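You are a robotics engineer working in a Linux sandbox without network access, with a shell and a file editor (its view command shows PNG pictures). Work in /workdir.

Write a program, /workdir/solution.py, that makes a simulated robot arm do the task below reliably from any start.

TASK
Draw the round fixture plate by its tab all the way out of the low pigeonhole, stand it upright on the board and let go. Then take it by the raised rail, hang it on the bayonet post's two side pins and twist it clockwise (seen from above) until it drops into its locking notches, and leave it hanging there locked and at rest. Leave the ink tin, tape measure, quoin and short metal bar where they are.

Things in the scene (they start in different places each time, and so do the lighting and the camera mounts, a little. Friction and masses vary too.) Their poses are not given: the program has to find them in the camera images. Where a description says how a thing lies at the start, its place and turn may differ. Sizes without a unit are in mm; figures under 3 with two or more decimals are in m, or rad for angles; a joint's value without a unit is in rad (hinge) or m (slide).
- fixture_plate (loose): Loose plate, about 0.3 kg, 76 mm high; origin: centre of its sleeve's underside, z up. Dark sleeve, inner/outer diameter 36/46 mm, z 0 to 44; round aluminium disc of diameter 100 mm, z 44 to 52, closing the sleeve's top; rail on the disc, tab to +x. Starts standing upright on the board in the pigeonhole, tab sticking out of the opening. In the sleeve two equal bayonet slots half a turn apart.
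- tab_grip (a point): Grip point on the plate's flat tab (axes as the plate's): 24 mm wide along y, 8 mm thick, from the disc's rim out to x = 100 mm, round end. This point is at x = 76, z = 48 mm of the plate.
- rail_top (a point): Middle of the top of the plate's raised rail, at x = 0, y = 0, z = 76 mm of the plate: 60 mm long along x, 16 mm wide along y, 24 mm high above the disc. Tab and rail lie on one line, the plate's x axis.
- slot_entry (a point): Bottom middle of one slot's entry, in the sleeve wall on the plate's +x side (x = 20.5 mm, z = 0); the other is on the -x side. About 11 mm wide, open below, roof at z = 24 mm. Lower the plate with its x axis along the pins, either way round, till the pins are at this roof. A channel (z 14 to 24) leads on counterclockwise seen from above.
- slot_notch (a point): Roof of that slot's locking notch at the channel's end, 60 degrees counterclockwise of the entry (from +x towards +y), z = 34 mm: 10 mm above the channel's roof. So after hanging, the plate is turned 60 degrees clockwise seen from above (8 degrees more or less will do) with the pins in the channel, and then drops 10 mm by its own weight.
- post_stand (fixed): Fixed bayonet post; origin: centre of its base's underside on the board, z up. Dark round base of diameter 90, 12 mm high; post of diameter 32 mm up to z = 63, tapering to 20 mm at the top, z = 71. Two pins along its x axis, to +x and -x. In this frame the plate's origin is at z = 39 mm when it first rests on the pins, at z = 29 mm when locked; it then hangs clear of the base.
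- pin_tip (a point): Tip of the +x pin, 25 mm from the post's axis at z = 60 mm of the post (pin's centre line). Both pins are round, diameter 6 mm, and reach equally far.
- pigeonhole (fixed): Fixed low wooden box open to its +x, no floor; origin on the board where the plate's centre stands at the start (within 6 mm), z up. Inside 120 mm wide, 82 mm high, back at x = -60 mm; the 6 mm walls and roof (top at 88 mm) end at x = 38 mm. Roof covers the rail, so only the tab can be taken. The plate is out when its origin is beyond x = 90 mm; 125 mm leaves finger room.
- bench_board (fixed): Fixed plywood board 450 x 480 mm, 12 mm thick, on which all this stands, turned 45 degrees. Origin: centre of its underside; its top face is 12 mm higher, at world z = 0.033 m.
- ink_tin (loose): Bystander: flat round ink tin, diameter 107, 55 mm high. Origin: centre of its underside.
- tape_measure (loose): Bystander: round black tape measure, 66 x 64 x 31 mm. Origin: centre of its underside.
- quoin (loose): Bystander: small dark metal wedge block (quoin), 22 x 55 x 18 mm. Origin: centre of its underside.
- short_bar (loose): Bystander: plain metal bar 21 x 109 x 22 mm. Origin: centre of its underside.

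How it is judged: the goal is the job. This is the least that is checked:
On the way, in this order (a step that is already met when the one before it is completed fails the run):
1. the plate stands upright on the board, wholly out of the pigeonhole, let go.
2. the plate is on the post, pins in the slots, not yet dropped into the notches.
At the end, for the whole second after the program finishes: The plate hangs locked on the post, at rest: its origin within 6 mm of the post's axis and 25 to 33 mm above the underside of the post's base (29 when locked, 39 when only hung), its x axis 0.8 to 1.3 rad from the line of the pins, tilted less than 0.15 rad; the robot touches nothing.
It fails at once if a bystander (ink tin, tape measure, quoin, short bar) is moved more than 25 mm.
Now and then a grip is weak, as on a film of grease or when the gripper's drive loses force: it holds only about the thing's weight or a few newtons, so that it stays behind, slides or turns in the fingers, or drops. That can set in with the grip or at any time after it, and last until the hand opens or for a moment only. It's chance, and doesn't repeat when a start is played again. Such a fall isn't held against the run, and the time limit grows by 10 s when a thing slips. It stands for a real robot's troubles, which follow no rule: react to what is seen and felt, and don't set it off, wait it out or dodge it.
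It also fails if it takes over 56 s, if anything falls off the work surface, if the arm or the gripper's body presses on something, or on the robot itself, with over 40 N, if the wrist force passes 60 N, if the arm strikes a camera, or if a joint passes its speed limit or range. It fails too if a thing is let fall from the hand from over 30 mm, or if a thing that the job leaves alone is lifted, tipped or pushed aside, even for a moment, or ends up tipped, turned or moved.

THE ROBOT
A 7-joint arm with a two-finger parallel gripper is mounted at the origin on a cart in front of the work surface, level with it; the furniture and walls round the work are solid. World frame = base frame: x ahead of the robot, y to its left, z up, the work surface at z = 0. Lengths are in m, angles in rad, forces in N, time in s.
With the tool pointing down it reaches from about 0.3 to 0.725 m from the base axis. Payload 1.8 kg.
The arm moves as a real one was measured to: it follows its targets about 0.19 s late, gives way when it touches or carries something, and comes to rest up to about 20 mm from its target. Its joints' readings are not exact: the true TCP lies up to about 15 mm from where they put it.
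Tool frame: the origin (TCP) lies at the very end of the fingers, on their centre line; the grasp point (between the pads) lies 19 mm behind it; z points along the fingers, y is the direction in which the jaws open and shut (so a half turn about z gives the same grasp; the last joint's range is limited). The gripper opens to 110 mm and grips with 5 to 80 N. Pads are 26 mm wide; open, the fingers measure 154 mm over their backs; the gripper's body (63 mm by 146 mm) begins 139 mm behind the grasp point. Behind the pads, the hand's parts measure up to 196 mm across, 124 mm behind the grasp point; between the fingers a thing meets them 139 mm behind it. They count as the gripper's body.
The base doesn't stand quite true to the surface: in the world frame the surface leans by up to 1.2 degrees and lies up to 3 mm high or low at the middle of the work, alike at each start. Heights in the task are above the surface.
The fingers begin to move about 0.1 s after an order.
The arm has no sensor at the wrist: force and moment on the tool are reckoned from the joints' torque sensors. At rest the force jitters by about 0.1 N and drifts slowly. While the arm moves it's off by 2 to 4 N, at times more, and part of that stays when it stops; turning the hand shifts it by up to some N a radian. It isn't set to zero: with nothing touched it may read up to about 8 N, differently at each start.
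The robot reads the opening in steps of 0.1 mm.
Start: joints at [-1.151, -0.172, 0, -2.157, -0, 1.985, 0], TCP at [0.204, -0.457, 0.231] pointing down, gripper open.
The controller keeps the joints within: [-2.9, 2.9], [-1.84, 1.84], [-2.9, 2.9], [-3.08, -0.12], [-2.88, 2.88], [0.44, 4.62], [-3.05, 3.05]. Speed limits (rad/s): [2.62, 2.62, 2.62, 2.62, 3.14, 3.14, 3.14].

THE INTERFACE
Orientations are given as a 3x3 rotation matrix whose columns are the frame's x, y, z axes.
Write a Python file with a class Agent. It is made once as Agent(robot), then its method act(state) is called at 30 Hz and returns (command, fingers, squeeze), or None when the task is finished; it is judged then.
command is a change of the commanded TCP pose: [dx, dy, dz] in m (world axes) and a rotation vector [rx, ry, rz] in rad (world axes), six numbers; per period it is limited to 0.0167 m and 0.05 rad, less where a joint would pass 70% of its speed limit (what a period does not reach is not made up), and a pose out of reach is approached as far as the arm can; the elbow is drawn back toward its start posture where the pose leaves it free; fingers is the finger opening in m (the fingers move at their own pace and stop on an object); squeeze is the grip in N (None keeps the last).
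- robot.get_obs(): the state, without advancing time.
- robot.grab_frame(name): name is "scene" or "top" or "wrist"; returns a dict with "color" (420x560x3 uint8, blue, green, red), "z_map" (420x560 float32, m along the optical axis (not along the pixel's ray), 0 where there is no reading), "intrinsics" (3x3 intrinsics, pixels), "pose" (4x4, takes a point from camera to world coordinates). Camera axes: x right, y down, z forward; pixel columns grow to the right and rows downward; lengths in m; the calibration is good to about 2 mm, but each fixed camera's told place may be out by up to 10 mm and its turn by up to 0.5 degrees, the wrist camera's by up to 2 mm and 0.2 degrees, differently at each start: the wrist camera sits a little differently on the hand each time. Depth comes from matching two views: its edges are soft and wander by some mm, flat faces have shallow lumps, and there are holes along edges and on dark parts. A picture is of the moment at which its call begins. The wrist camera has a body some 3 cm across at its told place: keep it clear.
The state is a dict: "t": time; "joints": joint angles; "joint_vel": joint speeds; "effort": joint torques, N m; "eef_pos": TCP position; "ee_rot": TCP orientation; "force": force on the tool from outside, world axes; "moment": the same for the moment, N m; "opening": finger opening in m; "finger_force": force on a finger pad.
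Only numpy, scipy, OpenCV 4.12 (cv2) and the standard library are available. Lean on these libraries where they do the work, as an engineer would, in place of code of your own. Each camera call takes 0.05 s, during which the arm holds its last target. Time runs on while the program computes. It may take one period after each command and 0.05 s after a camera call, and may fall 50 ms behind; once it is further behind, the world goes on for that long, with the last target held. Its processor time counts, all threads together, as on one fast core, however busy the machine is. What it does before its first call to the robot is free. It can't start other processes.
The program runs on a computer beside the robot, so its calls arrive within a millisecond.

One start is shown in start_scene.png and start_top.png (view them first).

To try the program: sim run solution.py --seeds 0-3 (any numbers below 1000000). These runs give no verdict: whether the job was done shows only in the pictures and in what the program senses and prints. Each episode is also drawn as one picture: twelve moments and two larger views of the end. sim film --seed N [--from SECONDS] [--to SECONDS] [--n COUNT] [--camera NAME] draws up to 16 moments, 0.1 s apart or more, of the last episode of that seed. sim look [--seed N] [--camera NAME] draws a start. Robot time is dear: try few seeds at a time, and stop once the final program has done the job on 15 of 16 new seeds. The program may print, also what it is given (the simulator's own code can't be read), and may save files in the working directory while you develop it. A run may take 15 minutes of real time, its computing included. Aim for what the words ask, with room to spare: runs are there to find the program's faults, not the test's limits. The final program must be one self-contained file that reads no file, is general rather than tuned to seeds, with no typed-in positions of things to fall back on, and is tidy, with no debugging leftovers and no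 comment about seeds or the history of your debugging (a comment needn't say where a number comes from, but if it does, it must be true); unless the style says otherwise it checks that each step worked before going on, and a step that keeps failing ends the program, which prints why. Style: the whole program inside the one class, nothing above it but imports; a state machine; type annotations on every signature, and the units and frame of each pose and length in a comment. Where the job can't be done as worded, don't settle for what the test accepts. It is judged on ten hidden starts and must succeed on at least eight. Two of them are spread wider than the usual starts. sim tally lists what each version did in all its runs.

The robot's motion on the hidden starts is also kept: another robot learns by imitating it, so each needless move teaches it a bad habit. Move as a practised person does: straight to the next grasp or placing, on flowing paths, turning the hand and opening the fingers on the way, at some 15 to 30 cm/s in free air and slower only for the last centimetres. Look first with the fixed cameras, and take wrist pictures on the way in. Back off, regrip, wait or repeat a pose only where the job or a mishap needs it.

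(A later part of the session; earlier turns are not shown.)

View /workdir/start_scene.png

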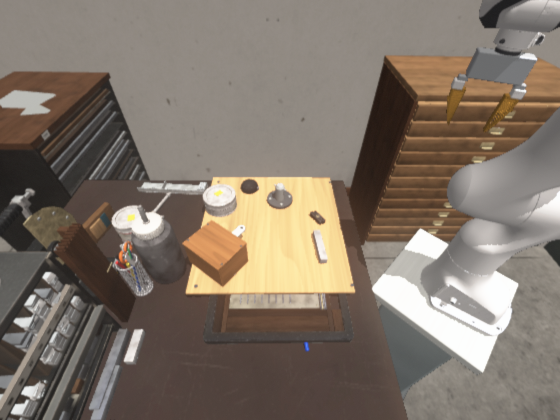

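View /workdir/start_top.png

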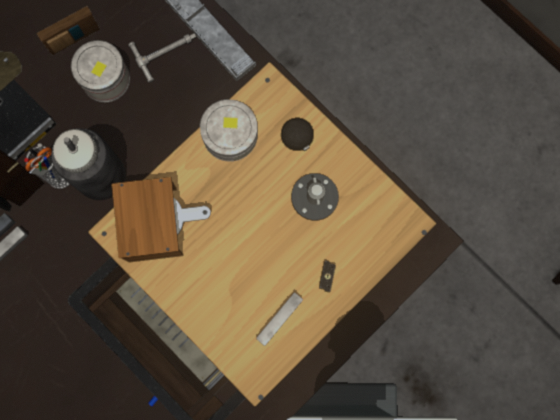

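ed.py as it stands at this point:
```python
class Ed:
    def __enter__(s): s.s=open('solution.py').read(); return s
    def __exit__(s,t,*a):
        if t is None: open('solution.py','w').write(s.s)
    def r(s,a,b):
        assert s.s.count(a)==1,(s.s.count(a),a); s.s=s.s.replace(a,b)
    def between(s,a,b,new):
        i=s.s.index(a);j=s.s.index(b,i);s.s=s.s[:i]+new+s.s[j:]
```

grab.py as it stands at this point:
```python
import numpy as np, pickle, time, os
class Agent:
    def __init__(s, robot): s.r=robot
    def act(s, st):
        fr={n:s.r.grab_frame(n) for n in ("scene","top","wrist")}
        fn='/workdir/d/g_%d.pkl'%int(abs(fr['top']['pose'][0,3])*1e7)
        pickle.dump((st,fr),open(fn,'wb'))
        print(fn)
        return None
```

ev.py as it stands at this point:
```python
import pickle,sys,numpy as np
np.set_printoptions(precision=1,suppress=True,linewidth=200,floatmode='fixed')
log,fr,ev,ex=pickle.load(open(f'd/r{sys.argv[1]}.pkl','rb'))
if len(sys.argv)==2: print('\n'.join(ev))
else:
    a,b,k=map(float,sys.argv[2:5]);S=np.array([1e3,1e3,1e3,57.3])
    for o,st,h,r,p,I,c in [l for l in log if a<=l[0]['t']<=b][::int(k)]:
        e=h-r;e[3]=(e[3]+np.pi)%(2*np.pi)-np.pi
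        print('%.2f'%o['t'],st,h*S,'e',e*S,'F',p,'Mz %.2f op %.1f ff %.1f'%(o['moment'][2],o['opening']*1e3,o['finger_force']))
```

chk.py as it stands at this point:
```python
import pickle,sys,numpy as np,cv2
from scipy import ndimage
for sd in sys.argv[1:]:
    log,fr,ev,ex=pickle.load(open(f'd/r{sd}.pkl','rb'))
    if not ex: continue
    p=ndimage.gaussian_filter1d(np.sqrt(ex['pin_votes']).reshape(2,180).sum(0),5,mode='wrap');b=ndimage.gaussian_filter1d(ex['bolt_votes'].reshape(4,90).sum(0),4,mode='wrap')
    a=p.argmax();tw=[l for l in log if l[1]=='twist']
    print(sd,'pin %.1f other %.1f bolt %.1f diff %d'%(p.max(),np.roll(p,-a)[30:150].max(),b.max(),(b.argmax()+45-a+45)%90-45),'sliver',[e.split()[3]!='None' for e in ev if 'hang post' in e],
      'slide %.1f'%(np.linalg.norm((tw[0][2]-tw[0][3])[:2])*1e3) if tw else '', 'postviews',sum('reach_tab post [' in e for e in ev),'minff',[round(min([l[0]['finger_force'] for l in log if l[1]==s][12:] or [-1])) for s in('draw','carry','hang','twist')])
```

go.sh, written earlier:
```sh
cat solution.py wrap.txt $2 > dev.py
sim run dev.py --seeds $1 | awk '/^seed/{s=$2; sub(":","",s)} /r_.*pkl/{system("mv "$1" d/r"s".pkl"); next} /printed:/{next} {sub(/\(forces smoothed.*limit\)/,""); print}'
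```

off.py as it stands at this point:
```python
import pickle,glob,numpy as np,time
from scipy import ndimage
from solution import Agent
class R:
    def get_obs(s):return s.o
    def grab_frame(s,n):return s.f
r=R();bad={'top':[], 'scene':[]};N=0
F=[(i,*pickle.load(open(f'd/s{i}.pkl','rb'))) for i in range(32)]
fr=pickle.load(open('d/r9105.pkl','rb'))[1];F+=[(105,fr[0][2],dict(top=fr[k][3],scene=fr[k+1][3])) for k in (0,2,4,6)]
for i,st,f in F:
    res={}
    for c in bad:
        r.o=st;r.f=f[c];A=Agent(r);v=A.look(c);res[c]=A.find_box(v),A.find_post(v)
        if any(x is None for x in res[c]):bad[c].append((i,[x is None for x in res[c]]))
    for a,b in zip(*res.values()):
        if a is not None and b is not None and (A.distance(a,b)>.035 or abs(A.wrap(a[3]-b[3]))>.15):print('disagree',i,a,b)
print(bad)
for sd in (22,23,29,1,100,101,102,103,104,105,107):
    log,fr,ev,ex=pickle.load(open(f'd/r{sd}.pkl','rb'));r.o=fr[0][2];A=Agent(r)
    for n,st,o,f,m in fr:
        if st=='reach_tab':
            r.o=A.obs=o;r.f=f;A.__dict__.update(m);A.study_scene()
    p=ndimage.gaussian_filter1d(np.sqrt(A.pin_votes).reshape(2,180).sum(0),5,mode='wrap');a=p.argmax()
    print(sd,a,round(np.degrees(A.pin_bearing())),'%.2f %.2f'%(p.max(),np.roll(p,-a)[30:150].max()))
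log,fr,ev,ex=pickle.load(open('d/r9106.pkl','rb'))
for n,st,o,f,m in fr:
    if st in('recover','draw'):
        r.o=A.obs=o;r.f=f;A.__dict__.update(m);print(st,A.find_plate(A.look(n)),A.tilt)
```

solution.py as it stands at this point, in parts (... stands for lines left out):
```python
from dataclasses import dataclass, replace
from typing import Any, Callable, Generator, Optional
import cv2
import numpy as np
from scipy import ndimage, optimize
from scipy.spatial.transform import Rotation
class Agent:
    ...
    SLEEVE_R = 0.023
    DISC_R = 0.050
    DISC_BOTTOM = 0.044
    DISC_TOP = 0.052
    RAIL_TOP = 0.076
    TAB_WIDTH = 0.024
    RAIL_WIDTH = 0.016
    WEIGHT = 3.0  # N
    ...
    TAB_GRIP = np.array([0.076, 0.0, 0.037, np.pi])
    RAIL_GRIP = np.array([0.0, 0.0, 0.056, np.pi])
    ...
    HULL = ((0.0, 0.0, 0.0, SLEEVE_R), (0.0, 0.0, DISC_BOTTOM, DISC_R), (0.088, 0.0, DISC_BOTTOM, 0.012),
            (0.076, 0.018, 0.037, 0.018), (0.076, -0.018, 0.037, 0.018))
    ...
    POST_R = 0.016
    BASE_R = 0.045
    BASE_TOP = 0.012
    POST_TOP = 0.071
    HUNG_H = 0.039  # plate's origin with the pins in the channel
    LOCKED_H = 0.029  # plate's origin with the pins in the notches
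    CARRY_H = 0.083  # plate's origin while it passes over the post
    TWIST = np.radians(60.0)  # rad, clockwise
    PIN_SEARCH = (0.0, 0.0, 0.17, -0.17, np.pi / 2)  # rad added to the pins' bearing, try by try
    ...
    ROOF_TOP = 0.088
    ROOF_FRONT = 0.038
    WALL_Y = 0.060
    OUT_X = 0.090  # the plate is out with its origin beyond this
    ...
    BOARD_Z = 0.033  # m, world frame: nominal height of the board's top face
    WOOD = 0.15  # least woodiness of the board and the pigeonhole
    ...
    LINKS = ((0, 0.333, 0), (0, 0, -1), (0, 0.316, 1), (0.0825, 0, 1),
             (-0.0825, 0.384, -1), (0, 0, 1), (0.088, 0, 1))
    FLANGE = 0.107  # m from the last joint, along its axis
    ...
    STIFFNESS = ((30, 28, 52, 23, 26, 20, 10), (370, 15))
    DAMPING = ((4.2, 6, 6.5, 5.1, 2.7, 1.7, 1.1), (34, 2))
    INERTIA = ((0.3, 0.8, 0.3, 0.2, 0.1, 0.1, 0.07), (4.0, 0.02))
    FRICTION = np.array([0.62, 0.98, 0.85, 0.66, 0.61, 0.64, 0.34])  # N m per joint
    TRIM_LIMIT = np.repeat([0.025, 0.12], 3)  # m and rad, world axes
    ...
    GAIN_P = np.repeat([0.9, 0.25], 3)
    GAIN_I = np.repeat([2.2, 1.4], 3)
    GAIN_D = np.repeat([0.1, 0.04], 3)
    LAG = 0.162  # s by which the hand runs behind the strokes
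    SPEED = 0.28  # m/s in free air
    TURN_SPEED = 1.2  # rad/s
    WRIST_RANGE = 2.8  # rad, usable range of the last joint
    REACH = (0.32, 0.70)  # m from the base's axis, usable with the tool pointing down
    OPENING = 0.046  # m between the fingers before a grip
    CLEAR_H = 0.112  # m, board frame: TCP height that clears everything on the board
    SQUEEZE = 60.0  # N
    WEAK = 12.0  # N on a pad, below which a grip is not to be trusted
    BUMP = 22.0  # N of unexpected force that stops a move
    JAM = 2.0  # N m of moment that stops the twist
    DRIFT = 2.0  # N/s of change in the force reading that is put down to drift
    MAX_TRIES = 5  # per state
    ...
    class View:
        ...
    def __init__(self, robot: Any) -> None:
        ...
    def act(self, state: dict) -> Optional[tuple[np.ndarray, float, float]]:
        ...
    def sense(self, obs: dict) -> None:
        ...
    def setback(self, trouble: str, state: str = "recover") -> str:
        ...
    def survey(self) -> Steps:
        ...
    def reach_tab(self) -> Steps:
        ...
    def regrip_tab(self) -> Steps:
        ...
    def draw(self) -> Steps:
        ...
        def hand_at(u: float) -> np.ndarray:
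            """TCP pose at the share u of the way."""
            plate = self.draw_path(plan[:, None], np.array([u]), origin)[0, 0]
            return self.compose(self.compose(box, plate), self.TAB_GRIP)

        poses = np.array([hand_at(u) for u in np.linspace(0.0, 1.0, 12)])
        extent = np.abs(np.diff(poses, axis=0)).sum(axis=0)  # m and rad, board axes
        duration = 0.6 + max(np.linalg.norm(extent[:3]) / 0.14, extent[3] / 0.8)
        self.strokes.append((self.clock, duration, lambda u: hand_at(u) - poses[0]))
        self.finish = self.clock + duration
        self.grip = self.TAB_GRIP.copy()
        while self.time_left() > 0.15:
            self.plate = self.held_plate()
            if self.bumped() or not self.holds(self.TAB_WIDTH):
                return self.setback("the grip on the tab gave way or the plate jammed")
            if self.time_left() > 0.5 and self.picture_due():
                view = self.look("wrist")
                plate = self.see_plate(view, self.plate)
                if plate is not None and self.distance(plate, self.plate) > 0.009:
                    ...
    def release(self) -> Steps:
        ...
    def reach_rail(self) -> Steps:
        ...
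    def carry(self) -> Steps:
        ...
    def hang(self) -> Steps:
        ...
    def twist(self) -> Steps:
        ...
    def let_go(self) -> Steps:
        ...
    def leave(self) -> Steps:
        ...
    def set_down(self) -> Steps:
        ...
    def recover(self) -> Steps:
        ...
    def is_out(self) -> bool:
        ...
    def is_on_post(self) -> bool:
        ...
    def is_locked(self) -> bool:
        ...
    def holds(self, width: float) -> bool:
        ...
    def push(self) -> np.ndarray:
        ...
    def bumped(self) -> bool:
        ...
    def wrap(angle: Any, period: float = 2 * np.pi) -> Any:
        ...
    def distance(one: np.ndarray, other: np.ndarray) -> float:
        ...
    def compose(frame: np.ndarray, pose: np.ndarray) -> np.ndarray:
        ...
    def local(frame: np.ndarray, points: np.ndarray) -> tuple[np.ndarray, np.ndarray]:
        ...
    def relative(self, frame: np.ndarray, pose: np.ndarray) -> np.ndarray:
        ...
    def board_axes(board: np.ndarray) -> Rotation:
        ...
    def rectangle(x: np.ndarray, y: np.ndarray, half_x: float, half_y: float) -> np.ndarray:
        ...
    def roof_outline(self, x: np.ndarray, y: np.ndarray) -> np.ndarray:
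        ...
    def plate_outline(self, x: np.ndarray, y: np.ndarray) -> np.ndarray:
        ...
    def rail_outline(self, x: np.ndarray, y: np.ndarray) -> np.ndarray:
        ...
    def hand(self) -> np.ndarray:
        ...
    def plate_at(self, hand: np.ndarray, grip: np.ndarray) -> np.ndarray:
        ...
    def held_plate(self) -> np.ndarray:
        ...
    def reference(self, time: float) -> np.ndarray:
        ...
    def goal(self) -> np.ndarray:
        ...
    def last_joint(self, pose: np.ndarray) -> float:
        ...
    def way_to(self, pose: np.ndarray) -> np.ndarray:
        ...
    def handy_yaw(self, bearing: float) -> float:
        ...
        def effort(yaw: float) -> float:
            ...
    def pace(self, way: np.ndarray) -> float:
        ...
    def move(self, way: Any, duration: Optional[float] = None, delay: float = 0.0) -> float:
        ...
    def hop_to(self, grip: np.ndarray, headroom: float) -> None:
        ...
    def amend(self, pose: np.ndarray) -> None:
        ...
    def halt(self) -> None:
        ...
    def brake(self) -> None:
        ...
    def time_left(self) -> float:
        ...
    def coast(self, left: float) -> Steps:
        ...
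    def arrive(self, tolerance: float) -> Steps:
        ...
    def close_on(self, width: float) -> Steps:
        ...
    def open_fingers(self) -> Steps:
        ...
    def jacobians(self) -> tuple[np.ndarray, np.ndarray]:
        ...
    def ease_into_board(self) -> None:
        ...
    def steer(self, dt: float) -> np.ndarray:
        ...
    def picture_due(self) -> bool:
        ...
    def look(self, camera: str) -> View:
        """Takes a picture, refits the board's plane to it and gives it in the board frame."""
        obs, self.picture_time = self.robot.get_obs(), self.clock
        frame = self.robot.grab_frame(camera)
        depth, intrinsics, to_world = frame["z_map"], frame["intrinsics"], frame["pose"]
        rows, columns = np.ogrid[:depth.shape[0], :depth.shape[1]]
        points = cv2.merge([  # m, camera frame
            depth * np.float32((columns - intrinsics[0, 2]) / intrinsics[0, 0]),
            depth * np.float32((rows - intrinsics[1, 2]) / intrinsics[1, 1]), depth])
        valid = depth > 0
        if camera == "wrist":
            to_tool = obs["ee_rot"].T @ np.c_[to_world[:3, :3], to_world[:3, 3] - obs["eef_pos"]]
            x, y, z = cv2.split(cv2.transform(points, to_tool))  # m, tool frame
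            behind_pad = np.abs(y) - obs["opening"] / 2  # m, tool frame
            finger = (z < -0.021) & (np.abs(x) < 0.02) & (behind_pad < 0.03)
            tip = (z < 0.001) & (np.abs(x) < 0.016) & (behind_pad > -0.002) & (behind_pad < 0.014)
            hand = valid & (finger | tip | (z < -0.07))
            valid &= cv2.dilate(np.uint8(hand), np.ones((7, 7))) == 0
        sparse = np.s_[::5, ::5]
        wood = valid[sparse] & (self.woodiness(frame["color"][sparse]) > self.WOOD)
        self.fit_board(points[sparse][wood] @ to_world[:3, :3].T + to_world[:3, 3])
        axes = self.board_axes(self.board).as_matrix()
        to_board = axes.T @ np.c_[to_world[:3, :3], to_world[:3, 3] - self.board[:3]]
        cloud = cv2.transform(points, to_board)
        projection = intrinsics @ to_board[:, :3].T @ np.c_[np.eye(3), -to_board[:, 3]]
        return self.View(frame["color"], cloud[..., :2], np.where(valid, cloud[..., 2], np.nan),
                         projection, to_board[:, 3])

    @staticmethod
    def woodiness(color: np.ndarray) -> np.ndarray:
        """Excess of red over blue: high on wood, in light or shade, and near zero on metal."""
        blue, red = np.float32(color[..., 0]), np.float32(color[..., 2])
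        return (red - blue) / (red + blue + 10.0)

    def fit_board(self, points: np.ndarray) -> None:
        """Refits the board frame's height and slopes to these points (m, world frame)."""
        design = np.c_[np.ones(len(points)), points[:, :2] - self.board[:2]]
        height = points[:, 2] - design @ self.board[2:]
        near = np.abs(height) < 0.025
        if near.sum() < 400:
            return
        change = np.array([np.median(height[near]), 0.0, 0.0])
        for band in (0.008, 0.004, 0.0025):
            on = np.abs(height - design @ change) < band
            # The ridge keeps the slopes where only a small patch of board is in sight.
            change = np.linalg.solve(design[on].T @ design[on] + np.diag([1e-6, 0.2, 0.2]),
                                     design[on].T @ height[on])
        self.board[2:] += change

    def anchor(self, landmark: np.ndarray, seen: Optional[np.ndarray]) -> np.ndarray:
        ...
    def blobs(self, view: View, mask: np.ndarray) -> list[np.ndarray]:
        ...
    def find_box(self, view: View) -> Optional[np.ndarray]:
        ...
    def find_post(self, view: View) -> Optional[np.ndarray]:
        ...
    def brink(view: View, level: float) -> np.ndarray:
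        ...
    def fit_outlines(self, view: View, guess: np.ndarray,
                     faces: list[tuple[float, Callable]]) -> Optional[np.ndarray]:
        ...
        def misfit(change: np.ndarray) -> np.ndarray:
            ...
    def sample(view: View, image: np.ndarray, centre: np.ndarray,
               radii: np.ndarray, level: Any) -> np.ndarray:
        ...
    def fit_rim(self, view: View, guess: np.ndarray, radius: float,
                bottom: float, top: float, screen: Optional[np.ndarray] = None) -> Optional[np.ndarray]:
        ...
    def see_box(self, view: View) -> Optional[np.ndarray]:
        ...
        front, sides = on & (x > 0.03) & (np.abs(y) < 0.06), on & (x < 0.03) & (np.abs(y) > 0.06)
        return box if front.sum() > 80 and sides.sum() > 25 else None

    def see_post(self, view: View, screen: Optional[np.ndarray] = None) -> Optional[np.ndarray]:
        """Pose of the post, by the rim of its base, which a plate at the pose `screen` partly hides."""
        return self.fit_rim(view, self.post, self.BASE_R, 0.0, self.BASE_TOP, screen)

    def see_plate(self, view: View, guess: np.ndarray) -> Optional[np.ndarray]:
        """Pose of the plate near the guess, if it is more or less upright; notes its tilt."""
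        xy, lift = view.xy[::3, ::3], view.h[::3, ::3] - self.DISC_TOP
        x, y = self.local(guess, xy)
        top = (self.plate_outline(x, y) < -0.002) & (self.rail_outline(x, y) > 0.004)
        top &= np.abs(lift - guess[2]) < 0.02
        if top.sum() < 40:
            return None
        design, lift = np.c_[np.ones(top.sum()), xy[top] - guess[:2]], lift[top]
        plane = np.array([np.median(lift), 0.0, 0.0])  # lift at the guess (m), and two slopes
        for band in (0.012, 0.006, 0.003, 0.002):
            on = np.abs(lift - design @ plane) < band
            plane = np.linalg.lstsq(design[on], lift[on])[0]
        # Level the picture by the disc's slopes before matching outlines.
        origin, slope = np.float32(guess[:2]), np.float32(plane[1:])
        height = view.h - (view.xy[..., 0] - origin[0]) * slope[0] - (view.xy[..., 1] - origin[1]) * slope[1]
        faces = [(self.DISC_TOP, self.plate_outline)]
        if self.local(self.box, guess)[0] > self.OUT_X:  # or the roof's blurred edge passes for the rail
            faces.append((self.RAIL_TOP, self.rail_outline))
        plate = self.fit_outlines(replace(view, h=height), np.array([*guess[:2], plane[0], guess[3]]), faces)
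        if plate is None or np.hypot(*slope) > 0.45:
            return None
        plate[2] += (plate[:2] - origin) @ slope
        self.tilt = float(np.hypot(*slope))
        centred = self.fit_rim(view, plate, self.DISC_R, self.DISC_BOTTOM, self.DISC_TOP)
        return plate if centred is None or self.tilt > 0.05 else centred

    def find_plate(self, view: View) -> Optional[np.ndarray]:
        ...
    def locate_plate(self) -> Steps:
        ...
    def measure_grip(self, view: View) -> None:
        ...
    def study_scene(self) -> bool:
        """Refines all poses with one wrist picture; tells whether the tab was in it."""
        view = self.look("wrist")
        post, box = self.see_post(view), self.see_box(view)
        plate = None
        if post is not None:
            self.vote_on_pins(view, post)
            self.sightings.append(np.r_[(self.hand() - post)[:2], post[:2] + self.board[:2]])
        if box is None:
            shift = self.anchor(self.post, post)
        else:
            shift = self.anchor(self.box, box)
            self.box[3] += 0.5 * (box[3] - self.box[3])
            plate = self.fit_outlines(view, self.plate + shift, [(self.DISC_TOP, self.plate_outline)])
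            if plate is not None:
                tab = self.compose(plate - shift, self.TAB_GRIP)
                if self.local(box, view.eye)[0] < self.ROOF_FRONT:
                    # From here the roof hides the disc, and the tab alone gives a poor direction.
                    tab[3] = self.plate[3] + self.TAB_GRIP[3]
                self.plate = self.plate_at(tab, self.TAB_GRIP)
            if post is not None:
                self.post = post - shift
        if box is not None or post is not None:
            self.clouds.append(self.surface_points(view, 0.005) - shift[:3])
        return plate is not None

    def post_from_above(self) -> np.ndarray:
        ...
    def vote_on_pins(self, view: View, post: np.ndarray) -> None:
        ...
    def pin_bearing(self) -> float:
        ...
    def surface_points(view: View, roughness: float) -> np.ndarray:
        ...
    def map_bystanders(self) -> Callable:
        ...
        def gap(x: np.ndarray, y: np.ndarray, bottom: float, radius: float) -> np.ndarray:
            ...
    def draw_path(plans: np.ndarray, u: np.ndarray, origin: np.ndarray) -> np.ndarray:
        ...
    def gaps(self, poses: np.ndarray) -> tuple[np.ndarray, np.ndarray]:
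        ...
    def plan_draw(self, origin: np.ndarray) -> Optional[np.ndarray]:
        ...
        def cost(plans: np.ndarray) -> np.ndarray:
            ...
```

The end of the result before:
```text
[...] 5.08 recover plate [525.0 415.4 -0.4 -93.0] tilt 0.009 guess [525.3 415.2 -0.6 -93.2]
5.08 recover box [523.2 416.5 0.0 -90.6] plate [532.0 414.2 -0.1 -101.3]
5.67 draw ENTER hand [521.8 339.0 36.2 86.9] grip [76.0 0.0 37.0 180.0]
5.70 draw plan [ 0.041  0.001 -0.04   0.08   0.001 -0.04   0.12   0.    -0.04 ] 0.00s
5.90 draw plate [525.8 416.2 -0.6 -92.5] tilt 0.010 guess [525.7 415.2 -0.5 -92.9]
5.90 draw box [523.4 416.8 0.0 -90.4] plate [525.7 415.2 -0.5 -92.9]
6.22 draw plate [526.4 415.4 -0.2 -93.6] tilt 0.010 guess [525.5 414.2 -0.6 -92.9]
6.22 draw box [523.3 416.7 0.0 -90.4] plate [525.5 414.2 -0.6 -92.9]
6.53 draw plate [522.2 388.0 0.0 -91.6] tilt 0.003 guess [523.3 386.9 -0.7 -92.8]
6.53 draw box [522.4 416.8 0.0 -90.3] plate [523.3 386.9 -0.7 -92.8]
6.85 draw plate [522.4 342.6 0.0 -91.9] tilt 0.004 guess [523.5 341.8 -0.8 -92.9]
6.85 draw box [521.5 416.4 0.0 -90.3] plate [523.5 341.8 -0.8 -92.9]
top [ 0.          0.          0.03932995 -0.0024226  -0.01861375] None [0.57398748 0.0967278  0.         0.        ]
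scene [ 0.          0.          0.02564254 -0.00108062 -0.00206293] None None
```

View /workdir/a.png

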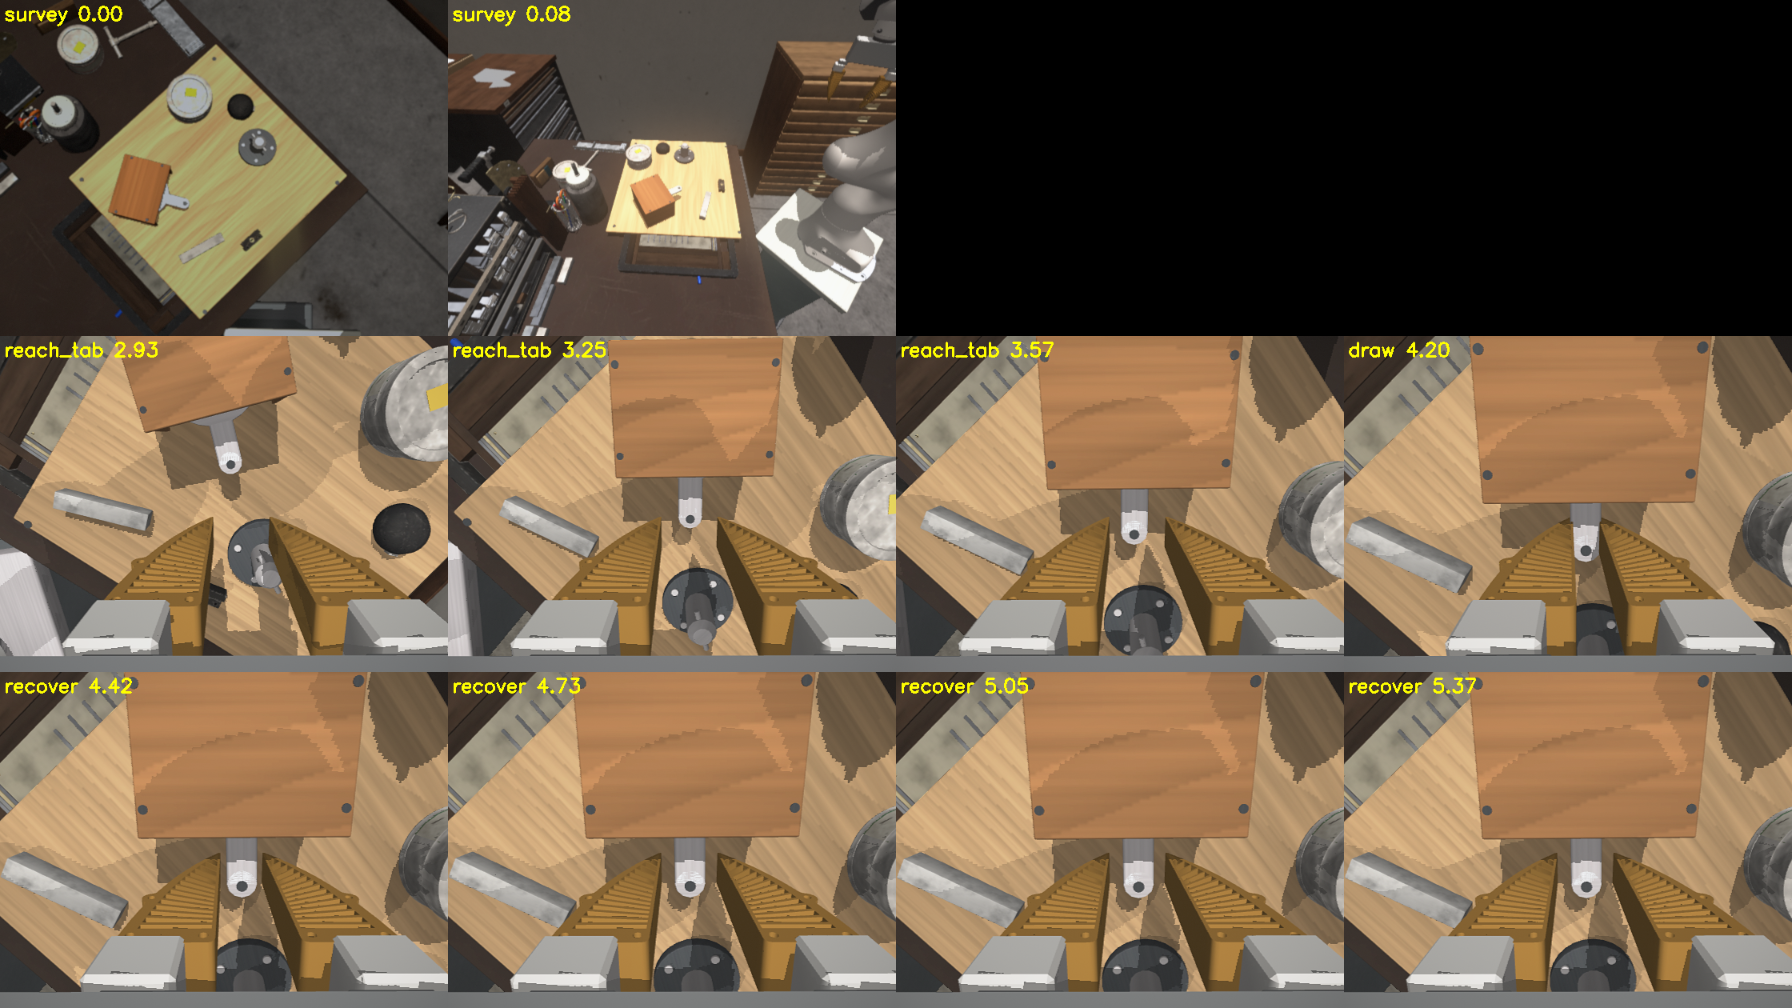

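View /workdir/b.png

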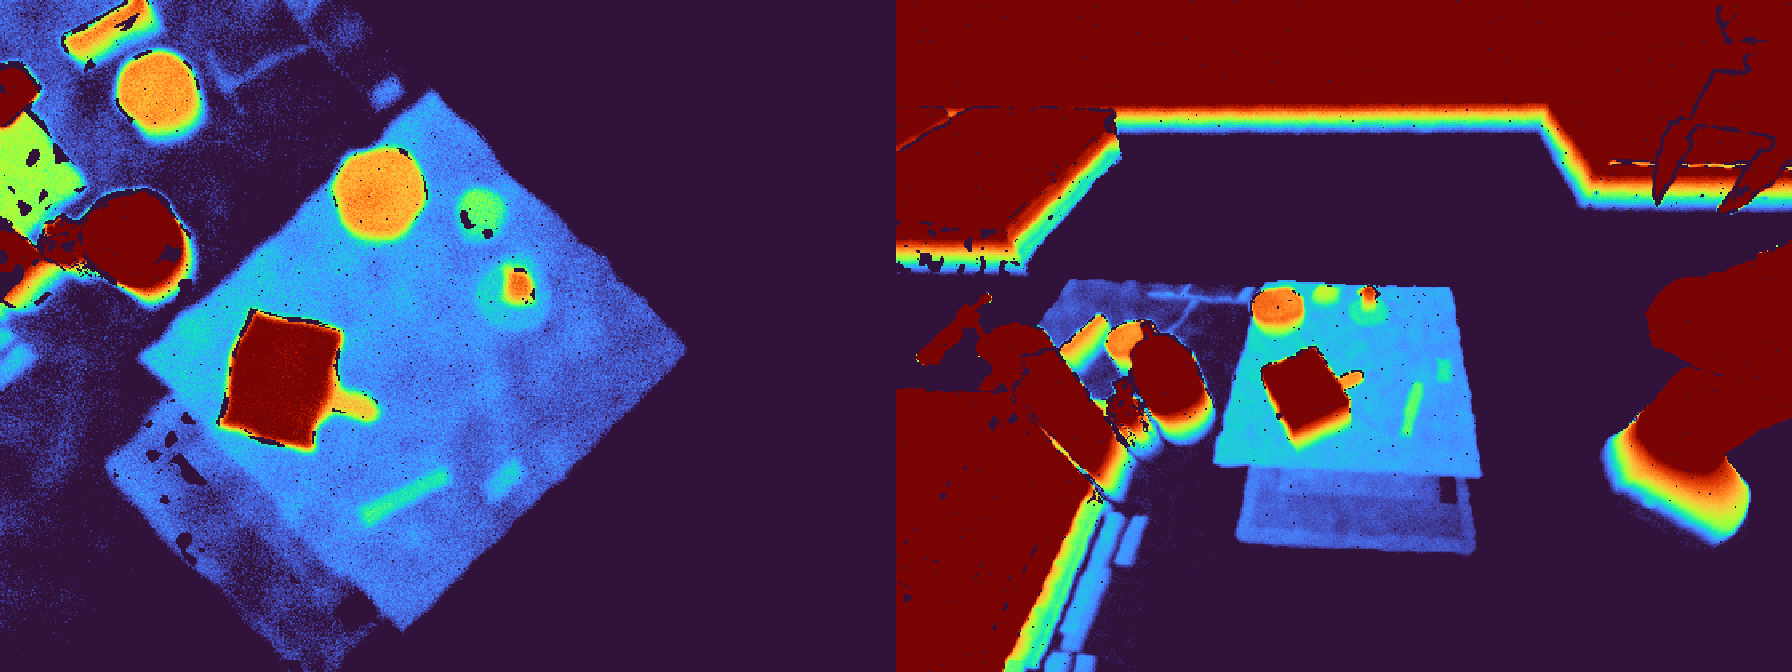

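```bash
cd /workdir; python3 - <<'E'
from ed import Ed
with Ed() as e:
    e.r("""        self.fit_board(points[sparse][wood] @ to_world[:3, :3].T + to_world[:3, 3])
""","""        self.fit_board(points[sparse][wood] @ to_world[:3, :3].T + to_world[:3, 3],
                       frame["color"][sparse][wood][:, 2])
""")
    e.between("    def fit_board(","            # The ridge",'''    def fit_board(self, points: np.ndarray, brightness: np.ndarray) -> None:
        """Refits the board frame's height and slopes to these points (m, world frame) on wood."""
        design = np.c_[np.ones(len(points)), points[:, :2] - self.board[:2]]
        height = points[:, 2] - design @ self.board[2:]  # m above the plane as known so far
        near = np.abs(height) < 0.035
        if near.sum() < 400:
            return
        near &= brightness > 0.38 * np.percentile(brightness[near], 90)  # the table is much darker
        design, height = design[near], height[near]
        change = np.array([np.median(height), 0.0, 0.0])
        for band in (0.008, 0.005, 0.0035, 0.0025):
            on = np.abs(height - design @ change) < band
''')
    e.between("            plate = self.fit_outlines(view, self.plate + shift","            if post is not None:\n                self.post =","""            plate = self.see_tab(view, self.plate + shift)
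            if plate is not None:
                self.plate = plate - shift
""")
    e.r("    def see_plate(",'''    def see_tab(self, view: View, guess: np.ndarray) -> Optional[np.ndarray]:
        """Pose, near the guess, of the plate while it stands deep in the pigeonhole."""
        plate = self.fit_outlines(view, guess * [1, 1, 0, 1], [(self.DISC_TOP, self.plate_outline)])
        if plate is None:
            return None
        self.tilt = 0.0
        tab = self.compose(plate, self.TAB_GRIP)
        if self.local(self.box, view.eye)[0] < self.ROOF_FRONT:
            # From here the roof hides the disc, and the tab alone gives a poor direction.
            tab[3] = guess[3] + self.TAB_GRIP[3]
        return self.plate_at(tab, self.TAB_GRIP)

    def see_plate(''')
    e.r("        xy, lift = view.xy[::3, ::3]","        if self.distance(guess, self.box) < 0.02:\n            return self.see_tab(view, guess)\n        xy, lift = view.xy[::3, ::3]")
    e.r("self.distance(plate, self.plate) > 0.009","self.distance(plate, self.plate) > 0.01")
E
sim run grab.py --seeds 32-71 | awk '/^seed/{s=$2; sub(":","",s)} /pkl/{system("mv "$1" d/s"s".pkl")}'
cat > off.py <<'E'
import pickle,glob,numpy as np,time
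from solution import Agent
np.set_printoptions(precision=1,suppress=True,linewidth=200)
class R:
    def get_obs(s):return s.o
    def grab_frame(s,n):return s.f
r=R();bad={'top':[], 'scene':[]};B=[];M=[]
F=[(i,*pickle.load(open(f'd/s{i}.pkl','rb'))) for i in range(72)]
L={fn[3:-4]:pickle.load(open(fn,'rb'))[1] for fn in sorted(glob.glob('d/r*.pkl'))}
for k,fr in L.items(): F+=[(k,o,{n:f}) for n,st,o,f,m in fr if st=='survey']
for i,st,f in F:
    res=[]
    for c in bad:
        if c not in f: continue
        r.o=st;r.f=f[c];A=Agent(r);v=A.look(c);b,p=A.find_box(v),A.find_post(v);res.append((b,p));B.append(A.board[3:]*1e3)
        if b is None or p is None:bad[c].append((i,'box'*(b is None)+'post'*(p is None)))
        elif c=='top':
            d=np.linalg.norm(v.xy-p[:2],axis=-1);M.append([np.nanmedian(v.h[d<.008]),np.nanmedian(v.h[abs(d-.035)<.005]),((d<.03)&(v.h>.055)).sum()/1e3,np.nanmedian(v.h[np.linalg.norm(v.xy-b[:2],axis=-1)<.03])])
    if len(res)==2:
      for a,b in zip(*res):
        if a is not None and b is not None and (A.distance(a,b)>.04 or abs(A.wrap(a[3]-b[3]))>.15):print('disagree',i,a,b)
print(len(M),bad,'slopes',np.min(B,0),np.max(B,0),'peak,base,n,roof',np.min(M,0)*1e3,np.max(M,0)*1e3)
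for k,fr in L.items():
    d=[];dz=[];none=0
    for j,(n,st,o,f,m) in enumerate(fr[:-1]):
        if n!='wrist':continue
        r.o=A.obs=o;r.f=f;A.__dict__.update({a:b.copy() for a,b in m.items()});v=A.look(n);h=A.hand()[2]
        if st=='draw':
            p=A.see_plate(v,A.plate);none+=p is None
            if p is not None:d.append(A.distance(p,A.plate)*1e3)
        A.board=fr[j+1][4]['board'].copy();dz.append(abs(A.hand()[2]-h)*1e3)
    if dz:print(k,'slide %.1f none %d dz %.1f'%(max(d or [0]),none,max(dz)),end=' | ')
E
python3 off.py
```

```text
116 {'top': [], 'scene': [(3, 'post'), (9, 'post'), (15, 'post'), (21, 'post'), (25, 'post'), (26, 'post'), (27, 'post'), (30, 'post'), (31, 'post'), (33, 'post'), (38, 'post'), (39, 'post'), (41, 'post'), (42, 'post'), (48, 'post'), (49, 'post'), (56, 'post'), (58, 'post'), (61, 'post'), (64, 'post'), (68, 'post'), ('9105', 'post'), ('9105', 'post'), ('9105', 'post'), ('9105', 'post')]} slopes [1.4 4.4] [18.9 19.7] peak,base,n,roof [ 65.5   9.3 118.   85.6] [ 74.1  14.4 238.   91. ]
0 slide 1.7 none 0 dz 0.0 | 1 slide 43.8 none 0 dz 0.0 | 100 slide 2.6 none 0 dz 0.0 | 101 slide 4.5 none 0 dz 0.0 | 102 slide 2.7 none 0 dz 0.0 | 103 slide 4.1 none 0 dz 0.0 | 104 slide 2.5 none 0 dz 0.0 | 105 slide 3.9 none 1 dz 0.0 | 106 slide 34.2 none 0 dz 0.0 | 107 slide 1.8 none 0 dz 0.0 | 14 slide 3.0 none 0 dz 0.0 | 2 slide 15.4 none 1 dz 0.0 | 20 slide 3.5 none 0 dz 0.0 | 22 slide 3.9 none 1 dz 0.0 | 23 slide 2.8 none 0 dz 0.0 | 24 slide 2.2 none 0 dz 0.0 | 25 slide 5.3 none 2 dz 0.0 | 29 slide 4.9 none 2 dz 0.0 | 3 slide 45.3 none 0 dz 0.0 | 5004 slide 0.0 none 1 dz 0.0 | 5012 slide 2.6 none 0 dz 0.0 | 9101 slide 4.5 none 0 dz 0.0 | 9103 slide 2.4 none 0 dz 0.0 | 9104 slide 2.5 none 0 dz 0.0 | 9105 slide 3.9 none 1 dz 0.0 | 9106 slide 2.3 none 0 dz 0.0 | 95004 slide 0.0 none 1 dz 0.0 | 95012 slide 2.6 none 0 dz 0.0 |
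```

```bash
cd /workdir; f(){ sim run solution.py --seeds $1 | sed 's/(forces.*limit)//' | grep -v -E "printed:|drawn"; }; f 5002; f 5004; f 5012; f 7000-7007; f 7008-7015
```

```text
seed 5002: ran (14.58 s)
  peaks : {'wrist_N': 5.59, 'joint_speed': 0.41}
    Done: the plate hangs locked on the post.
1 run
seed 5004: ran (14.3 s)
  peaks : {'wrist_N': 5.28, 'joint_speed': 0.43}
    Done: the plate hangs locked on the post.
1 run
seed 5012: ran (15.33 s)
  peaks : {'wrist_N': 5.3, 'joint_speed': 0.4}
    Done: the plate hangs locked on the post.
1 run
seed 7000: ran (14.68 s)
  peaks : {'wrist_N': 4.45, 'joint_speed': 0.42}
    Done: the plate hangs locked on the post.
seed 7001: ran (15.25 s)
  peaks : {'wrist_N': 4.63, 'joint_speed': 0.41}
    Done: the plate hangs locked on the post.
seed 7002: ran (14.57 s)
  peaks : {'wrist_N': 5.07, 'joint_speed': 0.4}
    Done: the plate hangs locked on the post.
seed 7003: ran (15.08 s)
  peaks : {'wrist_N': 5.35, 'joint_speed': 0.4}
    Done: the plate hangs locked on the post.
seed 7004: ran (14.1 s)
  peaks : {'wrist_N': 5.55, 'joint_speed': 0.4}
    Done: the plate hangs locked on the post.
seed 7005: ran (15.08 s)
  peaks : {'wrist_N': 5.48, 'joint_speed': 0.4}
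    Done: the plate hangs locked on the post.
seed 7006: ran (14.68 s)
  peaks : {'wrist_N': 4.91, 'joint_speed': 0.41}
    Done: the plate hangs locked on the post.
seed 7007: ran (16.72 s)
  peaks : {'wrist_N': 31.38, 'joint_speed': 0.31}
    11.2 s, hang: the sleeve did not go down over the pins
    11.3 s, carry: the plate met something or hangs askew
    15.4 s, recover: the plate is out of sight or has fallen over
    Giving up: the plate is out of sight or has fallen over.
8 run
seed 7008: ran (15.02 s)
  peaks : {'wrist_N': 4.4, 'joint_speed': 0.41}
    Done: the plate hangs locked on the post.
seed 7009: ran (14.82 s)
  peaks : {'wrist_N': 4.34, 'joint_speed': 0.4}
    Done: the plate hangs locked on the post.
seed 7010: ran (15.87 s)
  peaks : {'wrist_N': 4.36, 'joint_speed': 0.4}
    5.0 s, draw: the tab slides in the fingers
    Done: the plate hangs locked on the post.
seed 7011: ran (14.87 s)
  peaks : {'wrist_N': 5.26, 'joint_speed': 0.47}
    Done: the plate hangs locked on the post.
seed 7012: ran (14.21 s, 0.06 s of it while the program computed)
  peaks : {'wrist_N': 4.96, 'joint_speed': 0.41}
    Done: the plate hangs locked on the post.
seed 7013: ran (14.53 s)
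  peaks : {'wrist_N': 5.06, 'joint_speed': 0.4}
    Done: the plate hangs locked on the post.
seed 7014: ran (14.73 s)
  peaks : {'wrist_N': 4.35, 'joint_speed': 0.47}
    Done: the plate hangs locked on the post.
seed 7015: ran (14.28 s)
  peaks : {'wrist_N': 5.3, 'joint_speed': 0.4}
    Done: the plate hangs locked on the post.
8 run
```

```bash
cd /workdir; cp solution.py v15.py; a=$(sim film --seed 7007 --from 9.6 --to 13.35 --n 16 --camera wrist | awk '{print $2}'); cp $a a.png; b=$(sim film --seed 7010 --from 4.0 --to 5.5 --n 12 --camera wrist| awk '{print $2}'); cp $b b.png; bash go.sh 7007; python3 ev.py 7007 | grep -E "carry|hang" | head -40; python3 chk.py 7007
```

View /workdir/a.png

View /workdir/b.png

```text
seed 7007: stopped at 22.33 s: the program stopped with an error, or used up its computing time (22.33 s)
  peaks : {'wrist_N': 28.15, 'joint_speed': 0.31}
    Traceback (most recent call last):
      File "/workdir/dev.py", line 1172, in act
        pickle.dump((s._log,s._fr,s._ev,s._extra),open(fn,'wb')); print(fn); return None
        ~~~~~~~~~~~^^^^^^^^^^^^^^^^^^^^^^^^^^^^^^^^^^^^^^^^^^^^^
    OSError: [Errno 27] File too large
    11.1 s, hang: the sleeve did not go down over the pins
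    11.3 s, carry: the plate met something or hangs askew
    14.3 s, carry: the plate met something or hangs askew
    16.4 s, carry: the plate met something or hangs askew
    19.4 s, carry: the plate met something or hangs askew
    Giving up: the plate met something or hangs askew.
     reach_tab@0.0 draw@4.2 release@5.9 reach_rail@6.1 carry@7.5 hang@10.4 carry@11.1 set_down@11.3 recover@12.6 reach_rail@13.4 set_down@14.3 recover@15.0 reach_rail@15.6 set_down@16.4 recover@17.2 reach_rail@17.7 set_down@19.4 recover@20.1 reach_rail@20.6 carry@22.3
    final rel post [78.8 30.7 3.9 10.4] tilt 0.391
seed 7007 drawn, picture: /workdir/pics/film_142_7007.png
1 run
Traceback (most recent call last):
  File "/workdir/ev.py", line 3, in <module>
    log,fr,ev,ex=pickle.load(open(f'd/r{sys.argv[1]}.pkl','rb'))
                             ~~~~^^^^^^^^^^^^^^^^^^^^^^^^^^^^^^
FileNotFoundError: [Errno 2] No such file or directory: 'd/r7007.pkl'
Traceback (most recent call last):
  File "/workdir/chk.py", line 4, in <module>
    log,fr,ev,ex=pickle.load(open(f'd/r{sd}.pkl','rb'))
                             ~~~~^^^^^^^^^^^^^^^^^^^^^
FileNotFoundError: [Errno 2] No such file or directory: 'd/r7007.pkl'
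```

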